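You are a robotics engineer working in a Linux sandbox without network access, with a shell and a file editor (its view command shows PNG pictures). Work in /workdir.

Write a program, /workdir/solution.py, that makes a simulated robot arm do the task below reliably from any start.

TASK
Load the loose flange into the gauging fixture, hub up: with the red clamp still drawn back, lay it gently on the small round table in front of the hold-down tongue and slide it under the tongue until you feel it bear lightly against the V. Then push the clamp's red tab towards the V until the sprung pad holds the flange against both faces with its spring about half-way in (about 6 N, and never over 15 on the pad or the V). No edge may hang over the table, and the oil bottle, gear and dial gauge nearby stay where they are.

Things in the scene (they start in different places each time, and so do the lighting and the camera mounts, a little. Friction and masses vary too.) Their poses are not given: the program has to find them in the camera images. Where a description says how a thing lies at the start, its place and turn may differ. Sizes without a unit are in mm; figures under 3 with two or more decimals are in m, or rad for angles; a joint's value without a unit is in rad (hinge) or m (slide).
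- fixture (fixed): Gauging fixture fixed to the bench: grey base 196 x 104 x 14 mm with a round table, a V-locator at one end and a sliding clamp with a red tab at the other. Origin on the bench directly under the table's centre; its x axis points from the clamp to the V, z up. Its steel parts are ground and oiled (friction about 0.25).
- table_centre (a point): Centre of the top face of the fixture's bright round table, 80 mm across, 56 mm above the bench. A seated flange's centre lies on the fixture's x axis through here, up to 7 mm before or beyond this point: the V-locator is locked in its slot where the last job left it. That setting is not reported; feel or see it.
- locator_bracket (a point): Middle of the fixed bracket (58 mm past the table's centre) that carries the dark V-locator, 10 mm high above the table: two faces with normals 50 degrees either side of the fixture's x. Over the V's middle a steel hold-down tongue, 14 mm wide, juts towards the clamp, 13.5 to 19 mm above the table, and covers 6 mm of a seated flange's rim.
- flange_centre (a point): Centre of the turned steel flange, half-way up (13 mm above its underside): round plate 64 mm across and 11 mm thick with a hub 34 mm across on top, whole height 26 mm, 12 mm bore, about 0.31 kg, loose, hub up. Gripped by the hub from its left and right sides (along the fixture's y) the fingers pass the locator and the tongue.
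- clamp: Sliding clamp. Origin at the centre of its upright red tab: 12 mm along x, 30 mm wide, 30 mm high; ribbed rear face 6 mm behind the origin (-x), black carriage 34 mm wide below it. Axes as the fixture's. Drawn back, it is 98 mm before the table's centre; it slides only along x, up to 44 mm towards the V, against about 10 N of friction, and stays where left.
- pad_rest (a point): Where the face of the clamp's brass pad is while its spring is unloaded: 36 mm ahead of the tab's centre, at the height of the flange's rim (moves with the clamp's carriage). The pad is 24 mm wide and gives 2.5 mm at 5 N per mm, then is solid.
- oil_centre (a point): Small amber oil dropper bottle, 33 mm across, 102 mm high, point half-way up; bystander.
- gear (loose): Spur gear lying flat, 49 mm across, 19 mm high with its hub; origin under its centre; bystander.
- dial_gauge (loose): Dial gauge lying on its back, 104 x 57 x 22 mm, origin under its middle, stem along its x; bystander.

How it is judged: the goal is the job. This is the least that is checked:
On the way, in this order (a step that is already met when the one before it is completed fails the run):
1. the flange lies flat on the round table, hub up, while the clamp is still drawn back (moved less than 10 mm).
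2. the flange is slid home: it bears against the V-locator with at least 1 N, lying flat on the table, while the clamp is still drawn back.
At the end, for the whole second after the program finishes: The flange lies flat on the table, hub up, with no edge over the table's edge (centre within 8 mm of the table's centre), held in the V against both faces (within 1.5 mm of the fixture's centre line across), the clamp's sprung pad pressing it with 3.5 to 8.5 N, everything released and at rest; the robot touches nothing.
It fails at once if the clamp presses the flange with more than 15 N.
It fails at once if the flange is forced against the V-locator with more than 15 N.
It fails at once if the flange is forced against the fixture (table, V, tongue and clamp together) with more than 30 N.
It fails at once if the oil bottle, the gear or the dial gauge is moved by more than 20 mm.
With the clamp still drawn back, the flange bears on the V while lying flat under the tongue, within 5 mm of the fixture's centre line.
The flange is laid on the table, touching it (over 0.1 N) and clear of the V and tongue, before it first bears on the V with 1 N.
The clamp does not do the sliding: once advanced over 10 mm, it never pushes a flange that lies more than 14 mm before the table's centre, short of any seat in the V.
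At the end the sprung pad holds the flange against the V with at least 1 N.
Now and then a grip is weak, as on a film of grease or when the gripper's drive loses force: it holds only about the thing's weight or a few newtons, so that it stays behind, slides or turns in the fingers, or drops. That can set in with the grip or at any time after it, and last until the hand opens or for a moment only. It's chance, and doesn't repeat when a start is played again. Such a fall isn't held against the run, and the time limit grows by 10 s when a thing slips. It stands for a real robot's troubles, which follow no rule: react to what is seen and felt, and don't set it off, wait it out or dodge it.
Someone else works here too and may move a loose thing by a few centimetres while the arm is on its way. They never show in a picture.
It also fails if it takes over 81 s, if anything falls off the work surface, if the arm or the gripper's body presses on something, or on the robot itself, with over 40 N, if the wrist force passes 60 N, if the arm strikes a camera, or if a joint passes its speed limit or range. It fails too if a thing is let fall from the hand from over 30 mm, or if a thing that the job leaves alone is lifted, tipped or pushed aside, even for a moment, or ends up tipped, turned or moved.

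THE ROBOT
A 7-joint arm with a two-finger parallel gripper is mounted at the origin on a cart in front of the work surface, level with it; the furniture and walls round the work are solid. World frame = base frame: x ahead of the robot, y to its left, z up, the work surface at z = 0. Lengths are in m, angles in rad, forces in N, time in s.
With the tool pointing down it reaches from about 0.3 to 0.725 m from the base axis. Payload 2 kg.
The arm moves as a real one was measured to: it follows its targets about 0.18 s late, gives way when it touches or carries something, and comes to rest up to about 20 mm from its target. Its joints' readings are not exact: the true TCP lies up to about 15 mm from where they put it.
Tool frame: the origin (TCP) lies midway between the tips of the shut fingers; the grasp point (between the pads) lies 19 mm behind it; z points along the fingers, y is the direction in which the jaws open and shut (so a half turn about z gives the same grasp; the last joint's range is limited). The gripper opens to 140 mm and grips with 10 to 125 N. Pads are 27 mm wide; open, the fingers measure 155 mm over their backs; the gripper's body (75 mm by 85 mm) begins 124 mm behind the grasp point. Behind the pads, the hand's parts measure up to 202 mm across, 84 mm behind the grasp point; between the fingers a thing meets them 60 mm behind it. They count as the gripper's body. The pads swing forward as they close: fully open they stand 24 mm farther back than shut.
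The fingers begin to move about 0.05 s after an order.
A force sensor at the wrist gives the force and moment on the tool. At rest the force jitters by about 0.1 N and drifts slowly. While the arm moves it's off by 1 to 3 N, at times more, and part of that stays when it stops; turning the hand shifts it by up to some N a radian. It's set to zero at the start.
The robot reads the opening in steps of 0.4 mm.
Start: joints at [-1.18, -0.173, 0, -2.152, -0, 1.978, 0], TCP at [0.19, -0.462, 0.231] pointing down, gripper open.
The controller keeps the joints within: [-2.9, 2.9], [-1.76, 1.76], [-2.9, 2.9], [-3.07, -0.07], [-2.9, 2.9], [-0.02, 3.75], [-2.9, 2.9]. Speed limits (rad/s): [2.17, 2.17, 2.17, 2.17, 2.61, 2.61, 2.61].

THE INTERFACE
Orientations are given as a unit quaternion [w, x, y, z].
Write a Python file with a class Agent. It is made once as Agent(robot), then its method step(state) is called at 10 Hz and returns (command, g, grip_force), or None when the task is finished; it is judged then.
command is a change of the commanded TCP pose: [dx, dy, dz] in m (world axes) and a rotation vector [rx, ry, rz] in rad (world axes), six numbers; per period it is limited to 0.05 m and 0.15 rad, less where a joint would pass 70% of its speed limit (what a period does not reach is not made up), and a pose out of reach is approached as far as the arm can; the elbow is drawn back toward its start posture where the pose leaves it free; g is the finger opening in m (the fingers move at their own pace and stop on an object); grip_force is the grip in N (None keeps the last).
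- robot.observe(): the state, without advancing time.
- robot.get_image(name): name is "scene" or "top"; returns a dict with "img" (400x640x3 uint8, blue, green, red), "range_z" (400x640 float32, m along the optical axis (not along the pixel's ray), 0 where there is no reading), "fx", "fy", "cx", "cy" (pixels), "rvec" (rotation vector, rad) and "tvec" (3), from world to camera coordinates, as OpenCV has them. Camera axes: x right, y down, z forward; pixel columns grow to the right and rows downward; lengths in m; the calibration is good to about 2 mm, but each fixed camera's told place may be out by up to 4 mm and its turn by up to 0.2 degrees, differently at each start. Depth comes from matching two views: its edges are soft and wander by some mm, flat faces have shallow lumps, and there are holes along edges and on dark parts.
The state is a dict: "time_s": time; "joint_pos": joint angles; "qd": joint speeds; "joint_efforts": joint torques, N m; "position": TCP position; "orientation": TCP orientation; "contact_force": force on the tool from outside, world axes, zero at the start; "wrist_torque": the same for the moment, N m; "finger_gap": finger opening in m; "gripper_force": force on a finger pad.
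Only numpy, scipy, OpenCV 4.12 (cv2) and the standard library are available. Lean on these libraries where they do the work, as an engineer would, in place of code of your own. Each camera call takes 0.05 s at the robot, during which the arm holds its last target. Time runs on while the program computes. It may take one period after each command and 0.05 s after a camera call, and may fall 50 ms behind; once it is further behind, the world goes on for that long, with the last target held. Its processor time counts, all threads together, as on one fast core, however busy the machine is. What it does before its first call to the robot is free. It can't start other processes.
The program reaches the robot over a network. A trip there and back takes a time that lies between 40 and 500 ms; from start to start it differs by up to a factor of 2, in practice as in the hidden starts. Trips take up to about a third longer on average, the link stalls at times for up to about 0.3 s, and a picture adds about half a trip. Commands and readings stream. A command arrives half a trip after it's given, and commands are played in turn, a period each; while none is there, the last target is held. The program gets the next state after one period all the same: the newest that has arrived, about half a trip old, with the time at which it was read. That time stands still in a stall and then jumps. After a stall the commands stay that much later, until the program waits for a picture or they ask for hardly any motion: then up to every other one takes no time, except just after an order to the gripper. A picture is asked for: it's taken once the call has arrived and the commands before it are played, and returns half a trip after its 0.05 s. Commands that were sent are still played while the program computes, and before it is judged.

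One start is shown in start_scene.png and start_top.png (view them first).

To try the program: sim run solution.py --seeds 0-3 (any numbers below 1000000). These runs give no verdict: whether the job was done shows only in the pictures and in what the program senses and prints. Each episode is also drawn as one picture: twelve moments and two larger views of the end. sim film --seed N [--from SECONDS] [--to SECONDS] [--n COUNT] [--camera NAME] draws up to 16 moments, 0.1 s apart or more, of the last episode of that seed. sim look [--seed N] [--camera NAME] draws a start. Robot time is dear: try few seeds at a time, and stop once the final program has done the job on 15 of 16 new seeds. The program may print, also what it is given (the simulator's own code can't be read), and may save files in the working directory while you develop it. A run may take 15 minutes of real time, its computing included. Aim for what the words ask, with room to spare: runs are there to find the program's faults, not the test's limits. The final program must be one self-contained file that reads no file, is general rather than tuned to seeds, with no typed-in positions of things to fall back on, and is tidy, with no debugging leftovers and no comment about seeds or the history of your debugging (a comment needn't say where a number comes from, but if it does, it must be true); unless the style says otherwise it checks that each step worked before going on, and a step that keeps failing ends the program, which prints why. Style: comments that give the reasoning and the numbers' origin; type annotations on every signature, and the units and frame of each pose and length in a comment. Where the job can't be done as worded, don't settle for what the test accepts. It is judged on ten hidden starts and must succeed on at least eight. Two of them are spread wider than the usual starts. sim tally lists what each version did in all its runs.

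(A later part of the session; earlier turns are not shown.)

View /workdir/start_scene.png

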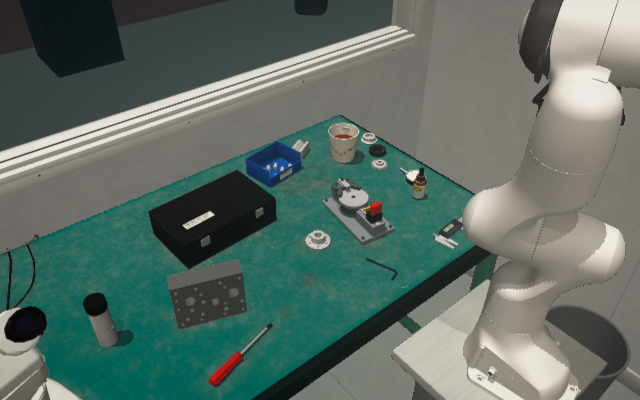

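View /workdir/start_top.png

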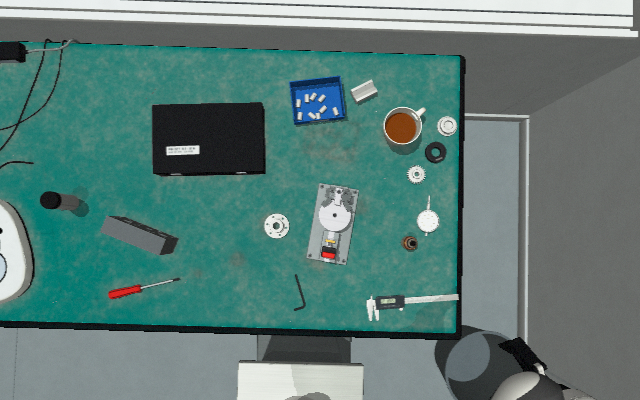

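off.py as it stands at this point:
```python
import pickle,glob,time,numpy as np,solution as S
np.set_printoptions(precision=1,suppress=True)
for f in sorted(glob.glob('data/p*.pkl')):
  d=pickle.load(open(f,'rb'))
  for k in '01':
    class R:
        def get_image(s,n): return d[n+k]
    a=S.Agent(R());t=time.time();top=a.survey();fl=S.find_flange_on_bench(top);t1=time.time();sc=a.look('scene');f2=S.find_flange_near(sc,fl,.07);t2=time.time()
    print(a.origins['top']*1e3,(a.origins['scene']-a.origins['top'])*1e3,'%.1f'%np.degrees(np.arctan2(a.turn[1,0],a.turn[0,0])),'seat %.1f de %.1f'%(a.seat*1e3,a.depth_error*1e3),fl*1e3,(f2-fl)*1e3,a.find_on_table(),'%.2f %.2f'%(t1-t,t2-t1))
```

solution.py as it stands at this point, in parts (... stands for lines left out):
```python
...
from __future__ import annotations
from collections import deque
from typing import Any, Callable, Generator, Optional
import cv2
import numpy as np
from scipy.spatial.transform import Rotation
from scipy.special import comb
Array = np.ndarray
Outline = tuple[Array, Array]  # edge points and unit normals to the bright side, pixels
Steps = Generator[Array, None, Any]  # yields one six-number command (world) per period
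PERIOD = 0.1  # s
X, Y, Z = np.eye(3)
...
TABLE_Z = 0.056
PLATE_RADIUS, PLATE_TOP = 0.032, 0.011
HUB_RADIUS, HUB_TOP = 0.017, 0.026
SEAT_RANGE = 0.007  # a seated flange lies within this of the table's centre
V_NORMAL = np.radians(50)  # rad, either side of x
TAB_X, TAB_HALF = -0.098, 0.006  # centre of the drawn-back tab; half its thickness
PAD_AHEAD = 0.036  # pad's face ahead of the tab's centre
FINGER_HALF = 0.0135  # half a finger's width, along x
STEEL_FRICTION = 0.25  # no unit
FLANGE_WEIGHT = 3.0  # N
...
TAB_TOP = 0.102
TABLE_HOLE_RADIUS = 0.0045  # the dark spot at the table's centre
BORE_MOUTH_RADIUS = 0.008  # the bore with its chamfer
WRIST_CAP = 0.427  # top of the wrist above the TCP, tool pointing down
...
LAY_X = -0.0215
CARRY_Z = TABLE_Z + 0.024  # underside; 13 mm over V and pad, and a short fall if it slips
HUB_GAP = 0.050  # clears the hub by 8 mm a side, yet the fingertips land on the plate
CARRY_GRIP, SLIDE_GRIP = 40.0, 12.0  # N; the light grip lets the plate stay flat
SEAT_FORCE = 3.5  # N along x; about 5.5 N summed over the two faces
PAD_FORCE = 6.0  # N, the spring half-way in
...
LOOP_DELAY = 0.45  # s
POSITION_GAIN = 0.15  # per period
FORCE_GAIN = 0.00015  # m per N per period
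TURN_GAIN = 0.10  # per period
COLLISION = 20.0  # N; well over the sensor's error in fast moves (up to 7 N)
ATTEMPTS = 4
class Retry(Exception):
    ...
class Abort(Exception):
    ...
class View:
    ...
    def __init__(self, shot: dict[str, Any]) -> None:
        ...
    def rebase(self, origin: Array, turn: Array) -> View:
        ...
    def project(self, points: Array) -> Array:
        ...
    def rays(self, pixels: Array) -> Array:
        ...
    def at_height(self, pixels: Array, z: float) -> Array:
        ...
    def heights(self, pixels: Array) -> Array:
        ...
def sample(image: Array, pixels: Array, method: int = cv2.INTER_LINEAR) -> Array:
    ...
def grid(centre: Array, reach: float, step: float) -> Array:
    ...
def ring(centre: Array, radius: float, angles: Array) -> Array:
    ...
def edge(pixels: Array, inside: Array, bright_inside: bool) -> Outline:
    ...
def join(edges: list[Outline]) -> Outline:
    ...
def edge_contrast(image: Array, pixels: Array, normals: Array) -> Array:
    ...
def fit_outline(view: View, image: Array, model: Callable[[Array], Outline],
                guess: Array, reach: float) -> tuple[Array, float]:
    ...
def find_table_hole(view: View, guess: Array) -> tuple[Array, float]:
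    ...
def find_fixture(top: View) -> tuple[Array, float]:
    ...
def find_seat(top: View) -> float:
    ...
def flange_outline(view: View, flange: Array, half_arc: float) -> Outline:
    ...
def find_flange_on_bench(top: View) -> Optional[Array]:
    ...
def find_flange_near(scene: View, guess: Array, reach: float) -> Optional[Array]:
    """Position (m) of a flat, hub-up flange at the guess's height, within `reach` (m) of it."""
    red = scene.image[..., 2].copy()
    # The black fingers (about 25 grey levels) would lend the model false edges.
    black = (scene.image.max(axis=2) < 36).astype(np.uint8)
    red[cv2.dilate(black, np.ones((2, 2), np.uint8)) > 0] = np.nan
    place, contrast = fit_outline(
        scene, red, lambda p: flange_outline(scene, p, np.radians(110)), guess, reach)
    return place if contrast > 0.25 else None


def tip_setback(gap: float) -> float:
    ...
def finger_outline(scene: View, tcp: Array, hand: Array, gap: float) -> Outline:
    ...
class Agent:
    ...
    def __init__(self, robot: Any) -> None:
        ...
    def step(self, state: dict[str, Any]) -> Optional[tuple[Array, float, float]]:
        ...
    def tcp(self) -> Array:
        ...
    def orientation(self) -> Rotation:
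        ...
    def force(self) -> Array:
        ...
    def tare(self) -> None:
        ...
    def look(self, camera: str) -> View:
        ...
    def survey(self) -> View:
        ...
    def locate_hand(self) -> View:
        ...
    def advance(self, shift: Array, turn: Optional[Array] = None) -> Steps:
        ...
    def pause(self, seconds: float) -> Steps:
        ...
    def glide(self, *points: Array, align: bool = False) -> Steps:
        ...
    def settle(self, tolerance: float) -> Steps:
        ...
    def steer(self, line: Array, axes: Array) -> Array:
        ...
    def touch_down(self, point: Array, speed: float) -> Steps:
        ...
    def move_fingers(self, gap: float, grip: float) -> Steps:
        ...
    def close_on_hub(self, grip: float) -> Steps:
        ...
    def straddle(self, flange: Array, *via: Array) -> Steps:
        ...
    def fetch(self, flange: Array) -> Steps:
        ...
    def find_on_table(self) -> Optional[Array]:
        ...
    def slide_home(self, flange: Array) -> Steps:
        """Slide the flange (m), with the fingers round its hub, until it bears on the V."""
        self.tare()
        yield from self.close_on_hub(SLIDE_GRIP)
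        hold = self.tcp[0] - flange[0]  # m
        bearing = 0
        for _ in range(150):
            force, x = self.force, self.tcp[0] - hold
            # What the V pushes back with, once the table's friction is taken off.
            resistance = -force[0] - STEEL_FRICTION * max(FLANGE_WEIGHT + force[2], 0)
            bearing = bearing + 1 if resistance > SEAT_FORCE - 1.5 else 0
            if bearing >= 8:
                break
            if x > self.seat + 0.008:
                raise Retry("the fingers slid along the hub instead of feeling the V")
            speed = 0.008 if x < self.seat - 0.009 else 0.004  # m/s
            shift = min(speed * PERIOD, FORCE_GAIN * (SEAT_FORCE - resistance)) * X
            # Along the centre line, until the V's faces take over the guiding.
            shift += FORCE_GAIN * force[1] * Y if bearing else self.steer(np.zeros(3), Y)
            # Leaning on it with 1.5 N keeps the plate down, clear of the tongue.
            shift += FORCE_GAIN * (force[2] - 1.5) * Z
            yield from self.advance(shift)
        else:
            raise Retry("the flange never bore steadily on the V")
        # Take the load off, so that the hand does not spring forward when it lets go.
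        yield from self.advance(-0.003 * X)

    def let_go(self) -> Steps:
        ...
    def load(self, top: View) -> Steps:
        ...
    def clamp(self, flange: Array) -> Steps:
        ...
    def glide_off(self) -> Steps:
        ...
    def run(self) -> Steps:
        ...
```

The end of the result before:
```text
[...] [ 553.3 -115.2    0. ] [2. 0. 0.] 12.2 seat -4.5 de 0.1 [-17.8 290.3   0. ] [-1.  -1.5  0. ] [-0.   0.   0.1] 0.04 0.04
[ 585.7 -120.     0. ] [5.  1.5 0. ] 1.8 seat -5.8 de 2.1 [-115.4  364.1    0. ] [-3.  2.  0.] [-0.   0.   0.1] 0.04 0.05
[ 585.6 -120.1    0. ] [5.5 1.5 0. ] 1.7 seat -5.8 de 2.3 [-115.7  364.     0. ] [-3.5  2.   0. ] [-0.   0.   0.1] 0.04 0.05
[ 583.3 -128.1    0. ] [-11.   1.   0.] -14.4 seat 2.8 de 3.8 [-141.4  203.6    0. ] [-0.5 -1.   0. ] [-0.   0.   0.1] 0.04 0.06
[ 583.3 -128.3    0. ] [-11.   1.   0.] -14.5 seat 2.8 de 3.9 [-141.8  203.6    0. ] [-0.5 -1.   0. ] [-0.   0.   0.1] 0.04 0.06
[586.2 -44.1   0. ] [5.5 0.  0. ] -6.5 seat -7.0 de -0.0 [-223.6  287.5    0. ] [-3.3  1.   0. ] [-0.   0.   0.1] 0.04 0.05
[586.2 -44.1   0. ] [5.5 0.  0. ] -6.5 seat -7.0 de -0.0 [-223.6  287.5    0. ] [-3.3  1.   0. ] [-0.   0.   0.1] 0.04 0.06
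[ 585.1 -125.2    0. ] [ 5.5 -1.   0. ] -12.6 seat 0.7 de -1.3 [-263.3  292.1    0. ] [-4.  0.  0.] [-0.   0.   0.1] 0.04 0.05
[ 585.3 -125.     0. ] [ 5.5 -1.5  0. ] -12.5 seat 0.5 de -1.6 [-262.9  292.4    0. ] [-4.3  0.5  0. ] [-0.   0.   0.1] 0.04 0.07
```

```bash
cd /workdir; cat > off2.py <<'E'
import pickle,glob,cv2,numpy as np,solution as S
from solution import *
np.set_printoptions(precision=2,suppress=True,linewidth=200)
row=[]
for f in sorted(glob.glob('data/p*.pkl')):
    d=pickle.load(open(f,'rb'))
    class R:
        def get_image(s,n): return d[n+'0']
    a=S.Agent(R());top=a.survey();sc=a.look('scene');ims=[]
    for v,z in((top,.066),(sc,.066),(sc,.075)):
        im=sample(v.image,v.project(grid(np.array([.03,0,z]),.05,.0004)[::-1,::-1]),cv2.INTER_CUBIC).clip(0,255).astype(np.uint8)
        px=lambda x,y:(int(125-y/.0004),int(125-(x-.03)/.0004))
        for sg in(1,-1):
            n=np.array([np.cos(V_NORMAL),sg*np.sin(V_NORMAL)]);t=np.array([-n[1],n[0]]);c=n*.032+[a.seat,0]
            cv2.line(im,px(*(c-.01*t)),px(*(c+.01*t)),(0,0,255))
        cv2.line(im,px(a.seat+.026,-.007),px(a.seat+.026,.007),(0,0,255));ims.append(im)
    row.append(np.vstack(ims))
cv2.imwrite('t.png',np.hstack(row))
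E
python3 off2.py
```

View /workdir/t.png

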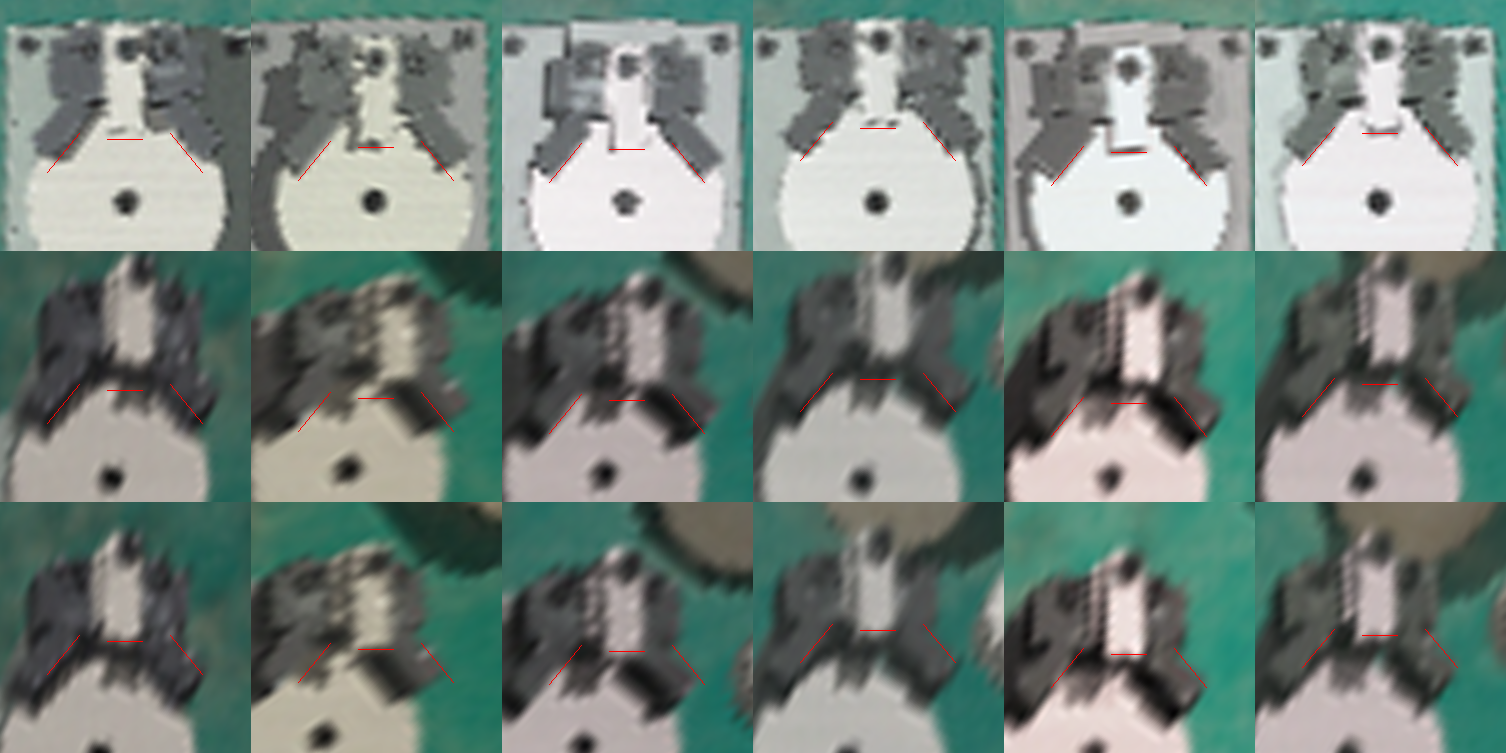

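```bash
cd /workdir; python3 - <<'E'
s=open('solution.py').read()
s=s.replace('''    return place if contrast > 0.25 else None
''','''    # The bare table has a rim and a dark spot too, but nothing at the hub's height.
    hub = scene.heights(scene.project(grid(place + HUB_TOP * Z, 0.008, 0.002))) - place[2]
    return place if contrast > 0.25 and not np.mean(hub < HUB_TOP / 2) > 0.5 else None
''')
s=s.replace("if x > self.seat + 0.008:","if x > self.seat + 0.011:")
open('solution.py','w').write(s)
E
python3 off.py | cut -c 60-
cat > go.sh <<'E'
cat solution.py devtail.py > dev.py; sim run dev.py --seeds $1
E
cat > show.py <<'E'
import pickle,sys,glob,numpy as np,cv2
np.set_printoptions(precision=1,suppress=True,linewidth=220,floatmode='fixed')
d=pickle.load(open(sys.argv[1],'rb'));pat=sys.argv[2].split(',') if len(sys.argv)>2 else []
L=d['log']
for i,l in enumerate(L):
    last=i+1==len(L) or L[i+1]['tag']!=l['tag']
    if last or (any(p in l['tag'] for p in pat) and i%int(sys.argv[3] if len(sys.argv)>3 else 2)==0):
        print('%5.1f %-34s'%(l['st']['time_s'],l['tag'][-34:]),l['tcp']*1e3,'F',l['f'],'tilt',l['tilt'],'g%.1f/%.0f'%(l['st']['finger_gap']*1e3,l['st']['gripper_force']),*(['e',(l['aim']-l['tcp'])*1e3,'off',l['off']*1e3] if last else []))
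ims=[]
for n,k,g,p,sc,px in d['ev']:
    print(n,g*1e3,p*1e3,'%.2f'%sc)
    im=d['pics'][k][1]['img'];x,y=px.mean(0).astype(int)-[28,28]
    c=cv2.resize((255*(im[y:y+56,x:x+56]/255)**.7).astype(np.uint8),None,fx=6,fy=6,interpolation=cv2.INTER_CUBIC)
    for q in px: cv2.circle(c,tuple(((q-[x,y]+.5)*6).astype(int)),1,(0,0,255),-1)
    ims.append(c)
while len(ims)%4: ims.append(ims[0]*0)
cv2.imwrite('t.png',np.vstack([np.hstack(ims[i:i+4]) for i in range(0,len(ims),4)]))
E
sh go.sh 0; python3 show.py $(ls -t data/r_*|head -1) touch,slide,clamp
```

View /workdir/t.png

```text
5 [-133.6  168.9    0. ] [-1.8 -0.5  0. ] None 0.06 0.14
5 [-133.6  168.9    0. ] [-1.8 -0.5  0. ] None 0.04 0.05
8.8 290.5   0. ] [-1.  -1.5  0. ] None 0.04 0.05
7.8 290.3   0. ] [-1.  -1.5  0. ] None 0.04 0.05
-115.4  364.1    0. ] [-3.  2.  0.] None 0.05 0.05
-115.7  364.     0. ] [-3.5  2.   0. ] None 0.04 0.05
.8 [-141.4  203.6    0. ] [-0.5 -1.   0. ] None 0.04 0.05
.9 [-141.8  203.6    0. ] [-0.5 -1.   0. ] None 0.04 0.05
223.6  287.5    0. ] [-3.3  1.   0. ] None 0.04 0.05
223.6  287.5    0. ] [-3.3  1.   0. ] None 0.04 0.06
1.3 [-263.3  292.1    0. ] [-4.  0.  0.] None 0.03 0.04
1.6 [-262.9  292.4    0. ] [-4.3  0.5  0. ] None 0.03 0.04
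seed 0: ran (63.89 s, 0.38 s of it while the program computed)
  peaks (forces smoothed over 0.04 s; joint_speed as a share of its limit): {'wrist_N': 9.49, 'joint_speed': 0.38}
  printed:
    At 11.8 s: the fingers shut to 31 mm, not on the hub
    At 28.8 s: the fingers shut to 31 mm, not on the hub
    At 44.5 s: the fingers shut to 31 mm, not on the hub
    At 60.5 s: the fingers shut to 31 mm, not on the hub
    Stopped at 61.9 s: the flange was not seated in 4 attempts
    data/r_7_1308.pkl seat 2.8
seed 0 drawn, picture: /workdir/pics/film_9_0.png
1 run
  3.1 fetch/straddle/glide               [-150.9  199.6   66.3] F [-5.0 -2.5 -0.8] tilt [-0.1  0.5 -3.6] g49.9/0 e [  9.5   4.1 -16.3] off [0.0 0.0 0.0]
  3.8 fetch/straddle/settle/pause        [-149.3  201.6   48.9] F [-5.6 -2.6 -0.3] tilt [-0.1  0.7 -1.1] g49.9/0 e [8.0 2.0 1.1] off [0.0 0.0 0.0]
  4.3 fetch/straddle/settle              [-147.5  200.9   49.0] F [-5.0 -2.8 -0.1] tilt [-0.3  0.5 -0.9] g49.9/0 e [6.1 2.7 1.0] off [0.0 0.0 0.0]
  4.6 fetch/straddle/settle/pause        [-144.4  201.3   50.6] F [-5.3 -2.6 -0.3] tilt [-0.3  0.2 -0.5] g49.9/0 e [ 3.0  2.4 -0.6] off [0.0 0.0 0.0]
  5.6 fetch/straddle/glide               [-143.3  203.9   44.9] F [-5.8 -2.9 -0.1] tilt [-0.4  0.0 -0.4] g49.9/0 e [ -0.3  -0.3 -12.9] off [-1.3  2.5 -2.5]
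  6.5 fetch/straddle/settle/pause        [-142.4  204.3   31.2] F [-5.4 -2.7 -0.2] tilt [-0.4  0.2 -0.4] g49.9/0 e [-1.2 -0.6  0.8] off [-1.3  2.5 -2.5]
  6.6 fetch/straddle/touch_down          [-142.4  204.1   31.1] F [ 0.0 -0.1  0.2] tilt [-0.4  0.2 -0.3] g49.9/0
  6.8 fetch/straddle/touch_down          [-142.2  203.7   31.0] F [-0.3  0.1 -0.1] tilt [-0.5  0.1 -0.3] g49.9/0
  7.0 fetch/straddle/touch_down          [-141.4  203.7   30.6] F [-0.3 -0.2  0.2] tilt [-0.5  0.0 -0.2] g49.9/0
  7.2 fetch/straddle/touch_down          [-140.5  203.9   27.7] F [ 0.2  0.2 -0.2] tilt [-0.5 -0.1 -0.1] g49.9/0
  7.4 fetch/straddle/touch_down          [-140.0  204.0   23.4] F [ 0.0 -0.3 -0.2] tilt [-0.5 -0.1 -0.0] g49.9/0
  7.6 fetch/straddle/touch_down          [-140.2  203.7   19.7] F [ 0.2  0.0 -0.1] tilt [-0.5 -0.1  0.1] g49.9/0
  7.8 fetch/straddle/touch_down          [-141.0  203.2   17.1] F [ 0.2 -0.0  0.2] tilt [-0.5 -0.1  0.1] g49.9/0
  8.0 fetch/straddle/touch_down          [-141.8  202.9   15.4] F [ 0.1 -0.0  0.2] tilt [-0.4 -0.1  0.2] g49.9/0
  8.2 fetch/straddle/touch_down          [-142.8  203.1   14.0] F [-0.1 -0.3  0.4] tilt [-0.3 -0.1  0.2] g49.9/0
  8.4 fetch/straddle/touch_down          [-143.4  203.3   12.5] F [-0.4 -0.5  0.4] tilt [-0.2 -0.1  0.1] g49.9/0
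  8.6 fetch/straddle/touch_down          [-143.8  203.4   10.9] F [-0.1 -0.6  0.2] tilt [-0.2 -0.1  0.1] g49.9/0
  8.8 fetch/straddle/touch_down          [-143.9  203.6    9.3] F [-0.1 -0.2  0.1] tilt [-0.1 -0.0  0.1] g49.9/0
  8.9 fetch/straddle/touch_down          [-143.9  203.6    8.5] F [-0.4 -0.5  1.5] tilt [-0.1 -0.0  0.1] g49.9/1 e [ 0.3  0.0 23.5] off [-1.3  2.5 -2.5]
 10.7 fetch/straddle                     [-143.7  203.7    8.7] F [-0.4 -0.8  1.2] tilt [ 0.0 -0.0 -0.0] g49.9/0 e [-0.2 -0.0 -0.3] off [-1.3  2.5 -2.5]
 11.2 fetch/straddle/pause               [-143.1  204.0    9.8] F [-0.2 -0.5 -0.1] tilt [ 0.1 -0.1  0.0] g49.9/0 e [-0.8 -0.4 -1.3] off [-1.3  2.5 -2.5]
 11.7 ch/close_on_hub/move_fingers/pause [-141.5  204.2   12.3] F [ 0.0 -0.3 -2.3] tilt [ 0.2 -0.4  0.0] g30.8/46 e [-1.5 -0.1 -2.3] off [-1.3  2.5 -2.5]
 12.2 let_go/move_fingers/pause          [-142.5  204.2   11.8] F [ 0.1 -0.3 -0.2] tilt [ 0.2 -0.3  0.1] g49.9/0 e [-0.5 -0.1 -1.7] off [-1.3  2.5 -2.5]
 13.1 let_go/glide                       [-134.9  206.1   77.3] F [0.9 0.2 0.5] tilt [ 0.2 -1.0 -0.1] g49.9/0 e [-7.6 -1.9 54.7] off [-1.3  2.5 -2.5]
 16.0 glide                              [-285.6 -348.2  231.7] F [-0.7 -1.4  0.9] tilt [ 1.0 -1.7 -0.3] g49.9/0 e [-12.7 -72.1  -4.0] off [-1.3  2.5 -2.5]
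 16.3 pause                              [-300.9 -407.2  231.1] F [ 0.0 -1.7 -0.1] tilt [ 0.8 -0.6 -0.2] g49.9/0 e [  2.6 -13.1  -3.3] off [-1.3  2.5 -2.5]
 19.4 fetch/straddle/glide               [-151.1  205.8   69.9] F [-0.2 -0.0 -0.2] tilt [0.6 0.8 0.9] g49.9/0 e [  9.3  -0.7 -19.9] off [-1.3  2.5 -2.5]
 20.0 fetch/straddle/settle/pause        [-149.4  207.1   53.7] F [-0.3 -0.2  0.6] tilt [0.5 0.9 0.9] g49.9/0 e [ 7.6 -2.1 -3.7] off [-1.3  2.5 -2.5]
 20.5 fetch/straddle/settle              [-148.1  206.6   53.7] F [ 0.2 -0.3  0.5] tilt [0.4 0.8 0.8] g49.9/0 e [ 6.4 -1.5 -3.7] off [-1.3  2.5 -2.5]
 20.8 fetch/straddle/settle/pause        [-145.6  205.8   52.9] F [-0.0 -0.4  0.5] tilt [0.4 0.5 0.5] g49.9/0 e [ 3.9 -0.7 -2.9] off [-1.3  2.5 -2.5]
 22.0 fetch/straddle/glide               [-142.5  205.9   48.2] F [-0.6  0.0  0.6] tilt [0.4 0.4 0.4] g49.9/0 e [ -0.8  -0.6 -16.2] off [-0.5  2.3 -2.7]
 22.9 fetch/straddle/settle/pause        [-141.2  206.0   31.3] F [0.2 0.3 0.4] tilt [0.2 0.5 0.4] g49.9/0 e [-2.0 -0.7  0.7] off [-0.5  2.3 -2.7]
 23.1 fetch/straddle/touch_down          [-141.1  205.8   31.2] F [-0.1 -0.2  0.1] tilt [0.2 0.5 0.4] g49.9/0
 23.3 fetch/straddle/touch_down          [-140.8  205.7   31.2] F [-0.2 -0.2 -0.0] tilt [0.2 0.4 0.4] g49.9/0
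 23.5 fetch/straddle/touch_down          [-140.1  206.3   29.8] F [-0.2 -0.3  0.2] tilt [0.2 0.3 0.4] g49.9/0
 23.7 fetch/straddle/touch_down          [-140.1  207.0   25.7] F [-0.6 -0.5 -0.1] tilt [0.2 0.3 0.3] g49.9/0
 23.9 fetch/straddle/touch_down          [-141.1  207.0   21.3] F [-0.2 -0.2 -0.2] tilt [0.2 0.3 0.2] g49.9/0
 24.1 fetch/straddle/touch_down          [-142.0  206.6   18.3] F [-0.0 -0.1 -0.8] tilt [0.2 0.2 0.1] g49.9/0
 24.1 fetch/straddle/touch_down          [-142.0  206.6   18.3] F [-0.0 -0.1 -0.8] tilt [0.2 0.2 0.1] g49.9/0
 24.5 fetch/straddle/touch_down          [-143.2  206.0   15.4] F [ 0.1 -0.4  0.2] tilt [0.1 0.2 0.0] g49.9/0
 24.7 fetch/straddle/touch_down          [-143.1  205.7   14.9] F [-0.3 -0.1  0.3] tilt [ 0.1  0.1 -0.0] g49.9/0
 24.9 fetch/straddle/touch_down          [-143.5  205.3   13.2] F [-0.3 -0.2 -0.1] tilt [ 0.1  0.1 -0.0] g49.9/0
 25.1 fetch/straddle/touch_down          [-143.7  205.1   11.5] F [-0.0 -0.1 -0.2] tilt [ 0.0  0.0 -0.0] g49.9/0
 25.3 fetch/straddle/touch_down          [-143.6  204.9    9.9] F [-0.1 -0.5 -0.4] tilt [ 0.0  0.0 -0.0] g49.9/0
 25.5 fetch/straddle/touch_down          [-143.6  204.9    8.4] F [-0.2 -0.0  0.9] tilt [ 0.0 -0.0 -0.0] g49.9/1 e [ 0.4  0.4 23.6] off [-0.5  2.3 -2.7]
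 27.5 fetch/straddle                     [-143.4  204.7    8.3] F [-0.3 -0.1  1.1] tilt [-0.2 -0.1 -0.0] g49.9/0 e [-0.2  0.3 -0.0] off [-0.5  2.3 -2.7]
 28.1 fetch/straddle/pause               [-142.0  204.0    9.4] F [-0.1 -0.2  0.1] tilt [-0.1 -0.3 -0.1] g49.9/0 e [-1.6  1.0 -1.1] off [-0.5  2.3 -2.7]
 28.4 ch/close_on_hub/move_fingers/pause [-140.2  204.2   11.8] F [ 1.2 -0.5 -0.5] tilt [-0.0 -0.5 -0.2] g30.8/45 e [-1.6 -0.1 -2.2] off [-0.5  2.3 -2.7]
 29.2 let_go/move_fingers/pause          [-141.0  204.2   11.9] F [ 0.1 -0.2 -0.4] tilt [-0.1 -0.5 -0.1] g49.9/0 e [-0.9 -0.2 -2.2] off [-0.5  2.3 -2.7]
 30.1 let_go/glide                       [-134.5  206.4   61.8] F [-0.1 -0.4 -0.6] tilt [-0.1 -1.0 -0.1] g49.9/0 e [-6.6 -2.2 70.2] off [-0.5  2.3 -2.7]
 33.1 glide                              [-285.5 -350.3  231.7] F [-0.6 -0.6  0.1] tilt [ 0.1 -1.9 -0.9] g49.9/0 e [-12.8 -70.0  -3.9] off [-0.5  2.3 -2.7]
 33.4 pause                              [-301.1 -407.5  231.4] F [-0.5 -0.9  0.5] tilt [ 0.0 -0.9 -0.8] g49.9/0 e [  2.8 -12.8  -3.6] off [-0.5  2.3 -2.7]
 36.5 fetch/straddle/glide               [-149.6  202.8   69.6] F [-0.0 -0.1 -0.4] tilt [0.2 0.4 0.9] g49.9/0 e [  7.9   2.6 -19.6] off [-0.5  2.3 -2.7]
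 37.1 fetch/straddle/settle/pause        [-147.9  204.1   53.4] F [ 0.3 -0.2  0.2] tilt [0.1 0.6 0.9] g49.9/0 e [ 6.2  1.2 -3.4] off [-0.5  2.3 -2.7]
 37.2 fetch/straddle/settle              [-147.8  204.1   53.4] F [ 0.3 -0.2  0.2] tilt [0.1 0.6 0.9] g49.9/0 e [ 6.1  1.2 -3.4] off [-0.5  2.3 -2.7]
 37.5 fetch/straddle/settle/pause        [-147.4  203.8   53.3] F [ 0.2 -0.6  0.1] tilt [0.0 0.5 0.9] g49.9/0 e [ 5.6  1.5 -3.3] off [-0.5  2.3 -2.7]
 38.6 fetch/straddle/glide               [-144.8  204.5   49.0] F [-0.5 -0.5 -0.1] tilt [0.1 0.3 0.8] g49.9/0 e [  0.6   2.1 -17.0] off [ 0.3  2.0 -4.0]
 39.5 fetch/straddle/settle/pause        [-144.1  207.0   31.7] F [-0.5  0.1  0.2] tilt [0.1 0.5 0.8] g49.9/0 e [-0.2 -0.5  0.3] off [ 0.3  2.0 -4.0]
 39.7 fetch/straddle/touch_down          [-144.0  206.8   31.6] F [0.1 0.0 0.1] tilt [-0.0  0.5  0.8] g49.9/0
 39.9 fetch/straddle/touch_down          [-143.7  206.7   31.7] F [0.2 0.1 0.1] tilt [-0.0  0.4  0.8] g49.9/0
 40.1 fetch/straddle/touch_down          [-142.7  207.1   30.0] F [-0.1 -0.4 -0.3] tilt [-0.0  0.3  0.7] g49.9/0
 40.3 fetch/straddle/touch_down          [-142.1  207.7   26.0] F [-0.1  0.0 -0.1] tilt [0.0 0.2 0.5] g49.9/0
 40.5 fetch/straddle/touch_down          [-141.8  208.1   21.9] F [ 0.3 -0.2 -0.1] tilt [0.0 0.2 0.4] g49.9/0
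 40.7 fetch/straddle/touch_down          [-141.6  208.2   18.9] F [ 0.4 -0.2  0.2] tilt [0.0 0.2 0.2] g49.9/0
 40.9 fetch/straddle/touch_down          [-142.1  207.9   16.6] F [-0.0 -0.1  0.1] tilt [0.0 0.2 0.2] g49.9/0
 41.1 fetch/straddle/touch_down          [-142.8  207.4   15.1] F [ 0.1 -0.2 -0.0] tilt [0.0 0.1 0.1] g49.9/0
 41.3 fetch/straddle/touch_down          [-143.5  206.9   13.6] F [ 0.6 -0.1 -0.3] tilt [-0.0  0.1  0.1] g49.9/0
 41.5 fetch/straddle/touch_down          [-144.0  206.5   12.0] F [ 0.2  0.1 -0.4] tilt [-0.0  0.0  0.0] g49.9/0
 41.7 fetch/straddle/touch_down          [-144.3  206.3   10.4] F [ 0.2  0.1 -0.2] tilt [-0.0  0.0  0.0] g49.9/0
 41.9 fetch/straddle/touch_down          [-144.3  206.2    8.9] F [ 0.2 -0.1 -0.2] tilt [-0.1 -0.0  0.0] g49.9/0
 42.1 fetch/straddle/touch_down          [-144.3  206.2    7.3] F [ 0.1 -0.3  1.3] tilt [-0.1 -0.0  0.0] g49.9/1 e [ 0.0  0.3 24.7] off [ 0.3  2.0 -4.0]
 43.5 fetch/straddle                     [-144.2  206.1    7.2] F [-0.1  0.0  1.7] tilt [-0.2 -0.1  0.1] g49.9/1 e [-0.0  0.1  0.0] off [ 0.3  2.0 -4.0]
 43.9 fetch/straddle/pause               [-143.6  204.9    7.2] F [ 0.4 -0.3 -0.3] tilt [-0.2 -0.1 -0.1] g49.9/0 e [-0.7  1.4  0.0] off [ 0.3  2.0 -4.0]
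 44.4 ch/close_on_hub/move_fingers/pause [-141.0  204.4   10.6] F [ 0.1 -0.3 -2.9] tilt [-0.1 -0.5 -0.2] g30.8/42 e [-2.5  0.3 -3.4] off [ 0.3  2.0 -4.0]
 44.9 let_go/move_fingers/pause          [-141.8  205.1   10.3] F [ 0.3 -0.2 -0.6] tilt [-0.2 -0.5 -0.1] g49.9/0 e [-1.7 -0.5 -3.1] off [ 0.3  2.0 -4.0]
 45.8 let_go/glide                       [-134.9  207.2   64.1] F [ 0.2 -0.2 -0.5] tilt [-0.2 -1.1 -0.1] g49.9/0 e [-7.0 -1.8 67.9] off [ 0.3  2.0 -4.0]
 48.8 glide                              [-285.0 -346.6  229.4] F [ 0.4 -1.9 -0.6] tilt [ 0.4 -2.0 -1.1] g49.9/0 e [-13.3 -73.7  -1.6] off [ 0.3  2.0 -4.0]
 49.1 pause                              [-301.6 -407.3  229.0] F [ 0.5 -1.7 -0.0] tilt [ 0.2 -0.8 -1.0] g49.9/0 e [  3.3 -13.0  -1.3] off [ 0.3  2.0 -4.0]
 52.2 fetch/straddle/glide               [-150.7  203.4   71.3] F [ 0.3  0.0 -0.8] tilt [0.2 0.4 0.9] g49.9/0 e [  8.7   2.4 -21.3] off [ 0.3  2.0 -4.0]
 52.8 fetch/straddle/settle/pause        [-148.9  205.7   51.1] F [ 0.5 -0.3 -0.5] tilt [0.2 0.7 0.8] g49.9/0 e [ 6.9  0.2 -1.1] off [ 0.3  2.0 -4.0]
 53.2 fetch/straddle/settle              [-148.4  205.4   51.1] F [ 0.4 -0.2 -0.0] tilt [0.1 0.6 0.9] g49.9/0 e [ 6.4  0.4 -1.1] off [ 0.3  2.0 -4.0]
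 53.5 fetch/straddle/settle/pause        [-146.5  205.2   51.7] F [-0.1 -0.2  0.3] tilt [0.1 0.4 0.7] g49.9/0 e [ 4.5  0.7 -1.7] off [ 0.3  2.0 -4.0]
 54.6 fetch/straddle/glide               [-144.1  206.0   48.0] F [ 0.5 -0.6  0.2] tilt [0.1 0.2 0.5] g49.9/0 e [  0.1   0.4 -16.0] off [ 0.0  2.0 -3.7]
 55.5 fetch/straddle/settle/pause        [-143.2  207.0   31.0] F [ 0.5 -0.2 -0.3] tilt [0.1 0.4 0.5] g49.9/0 e [-0.8 -0.7  1.0] off [ 0.0  2.0 -3.7]
 55.7 fetch/straddle/touch_down          [-143.1  206.8   30.9] F [-0.1 -0.1  0.2] tilt [0.0 0.4 0.5] g49.9/0
 55.9 fetch/straddle/touch_down          [-142.8  206.7   30.9] F [-0.1 -0.2  0.1] tilt [-0.0  0.3  0.5] g49.9/0
 56.1 fetch/straddle/touch_down          [-141.9  207.1   29.5] F [-0.1 -0.4  0.1] tilt [0.0 0.2 0.5] g49.9/0
 56.3 fetch/straddle/touch_down          [-141.4  207.5   25.6] F [-0.1 -0.1 -0.1] tilt [0.0 0.2 0.4] g49.9/0
 56.5 fetch/straddle/touch_down          [-141.1  207.8   21.6] F [ 0.4 -0.2  0.5] tilt [0.0 0.2 0.3] g49.9/0
 56.7 fetch/straddle/touch_down          [-141.4  207.7   18.5] F [0.0 0.0 0.5] tilt [0.0 0.2 0.2] g49.9/0
 56.9 fetch/straddle/touch_down          [-142.2  207.4   16.3] F [-0.0 -0.3  0.3] tilt [-0.0  0.1  0.1] g49.9/0
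 57.1 fetch/straddle/touch_down          [-142.9  206.8   14.9] F [-0.4 -0.0  0.2] tilt [-0.0  0.1  0.1] g49.9/0
 57.3 fetch/straddle/touch_down          [-143.5  206.4   13.4] F [-0.5 -0.1  0.4] tilt [-0.0  0.0  0.1] g49.9/0
 57.5 fetch/straddle/touch_down          [-143.9  206.1   11.8] F [ 0.1 -0.1  0.5] tilt [-0.0  0.0  0.1] g49.9/0
 57.7 fetch/straddle/touch_down          [-144.1  206.0   10.2] F [-0.1 -0.2  0.1] tilt [-0.1 -0.0  0.1] g49.9/0
 57.9 fetch/straddle/touch_down          [-144.0  205.9    8.6] F [ 0.0 -0.1  0.1] tilt [-0.1 -0.0  0.0] g49.9/0
 58.0 fetch/straddle/touch_down          [-144.1  205.9    7.8] F [-0.2  0.3  0.1] tilt [-0.1 -0.0  0.1] g49.9/0 e [ 0.1  0.5 24.2] off [ 0.0  2.0 -3.7]
 59.5 fetch/straddle                     [-143.8  205.6    7.4] F [-0.4  0.4  1.2] tilt [-0.2 -0.1  0.1] g49.9/0 e [-0.1  0.4  0.0] off [ 0.0  2.0 -3.7]
 59.9 fetch/straddle/pause               [-143.2  204.4    7.4] F [0.1 0.1 0.2] tilt [-0.2 -0.1 -0.1] g49.9/0 e [-0.7  1.5  0.0] off [ 0.0  2.0 -3.7]
 60.4 ch/close_on_hub/move_fingers/pause [-141.2  204.6   10.7] F [ 0.3 -0.9 -0.1] tilt [-0.1 -0.5 -0.1] g30.8/42 e [-2.1 -0.2 -3.3] off [ 0.0  2.0 -3.7]
 60.9 let_go/move_fingers/pause          [-141.5  205.0   10.6] F [ 0.2 -0.3 -0.1] tilt [-0.1 -0.5 -0.1] g49.9/0 e [-1.8 -0.7 -3.3] off [ 0.0  2.0 -3.7]
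 61.8 let_go/glide                       [-134.2  206.9   75.0] F [ 0.4 -0.3  0.0] tilt [-0.2 -1.2 -0.1] g49.9/0 e [-7.3 -1.8 57.0] off [ 0.0  2.0 -3.7]
 61.9                                    [-133.6  206.9   95.5] F [-0.2 -0.1  0.6] tilt [-0.2 -1.3 -0.1] g49.9/0 e [-7.9 -1.8 36.5] off [ 0.0  2.0 -3.7]
locate_hand [-143.2  201.2   48.3] [-144.4  203.7   48.3] 0.67
find_flange_near [-141.4  203.6    0.0] [-143.6  203.6    0.0] 0.62
find_flange_near [-143.6  203.6    0.0] [-143.6  203.9    0.0] 0.41
find_flange_near [-10.8   0.0  56.0] [-25.0  16.8  56.0] 0.44
locate_hand [-144.5  205.7   51.8] [-143.7  205.5   51.8] 0.69
find_flange_near [-141.7  205.1    0.0] [-143.2  205.3    0.0] 0.64
find_flange_near [-143.2  205.3    0.0] [-143.5  204.1    0.0] 0.41
find_flange_near [-10.8   0.0  56.0] [-25.0  16.8  56.0] 0.44
locate_hand [-146.8  203.6   52.0] [-146.0  203.4   52.0] 0.68
find_flange_near [-141.7  205.3    0.0] [-144.2  206.6    0.0] 0.62
find_flange_near [-144.2  206.6    0.0] [-144.0  204.3    0.0] 0.39
find_flange_near [-10.8   0.0  56.0] [-25.0  16.8  56.0] 0.44
locate_hand [-145.0  205.2   51.8] [-145.3  205.2   51.8] 0.69
find_flange_near [-142.0  205.8    0.0] [-144.0  206.3    0.0] 0.62
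find_flange_near [-144.0  206.3    0.0] [-144.0  204.3    0.0] 0.38
find_flange_near [-10.8   0.0  56.0] [-25.0  16.8  56.0] 0.44
```

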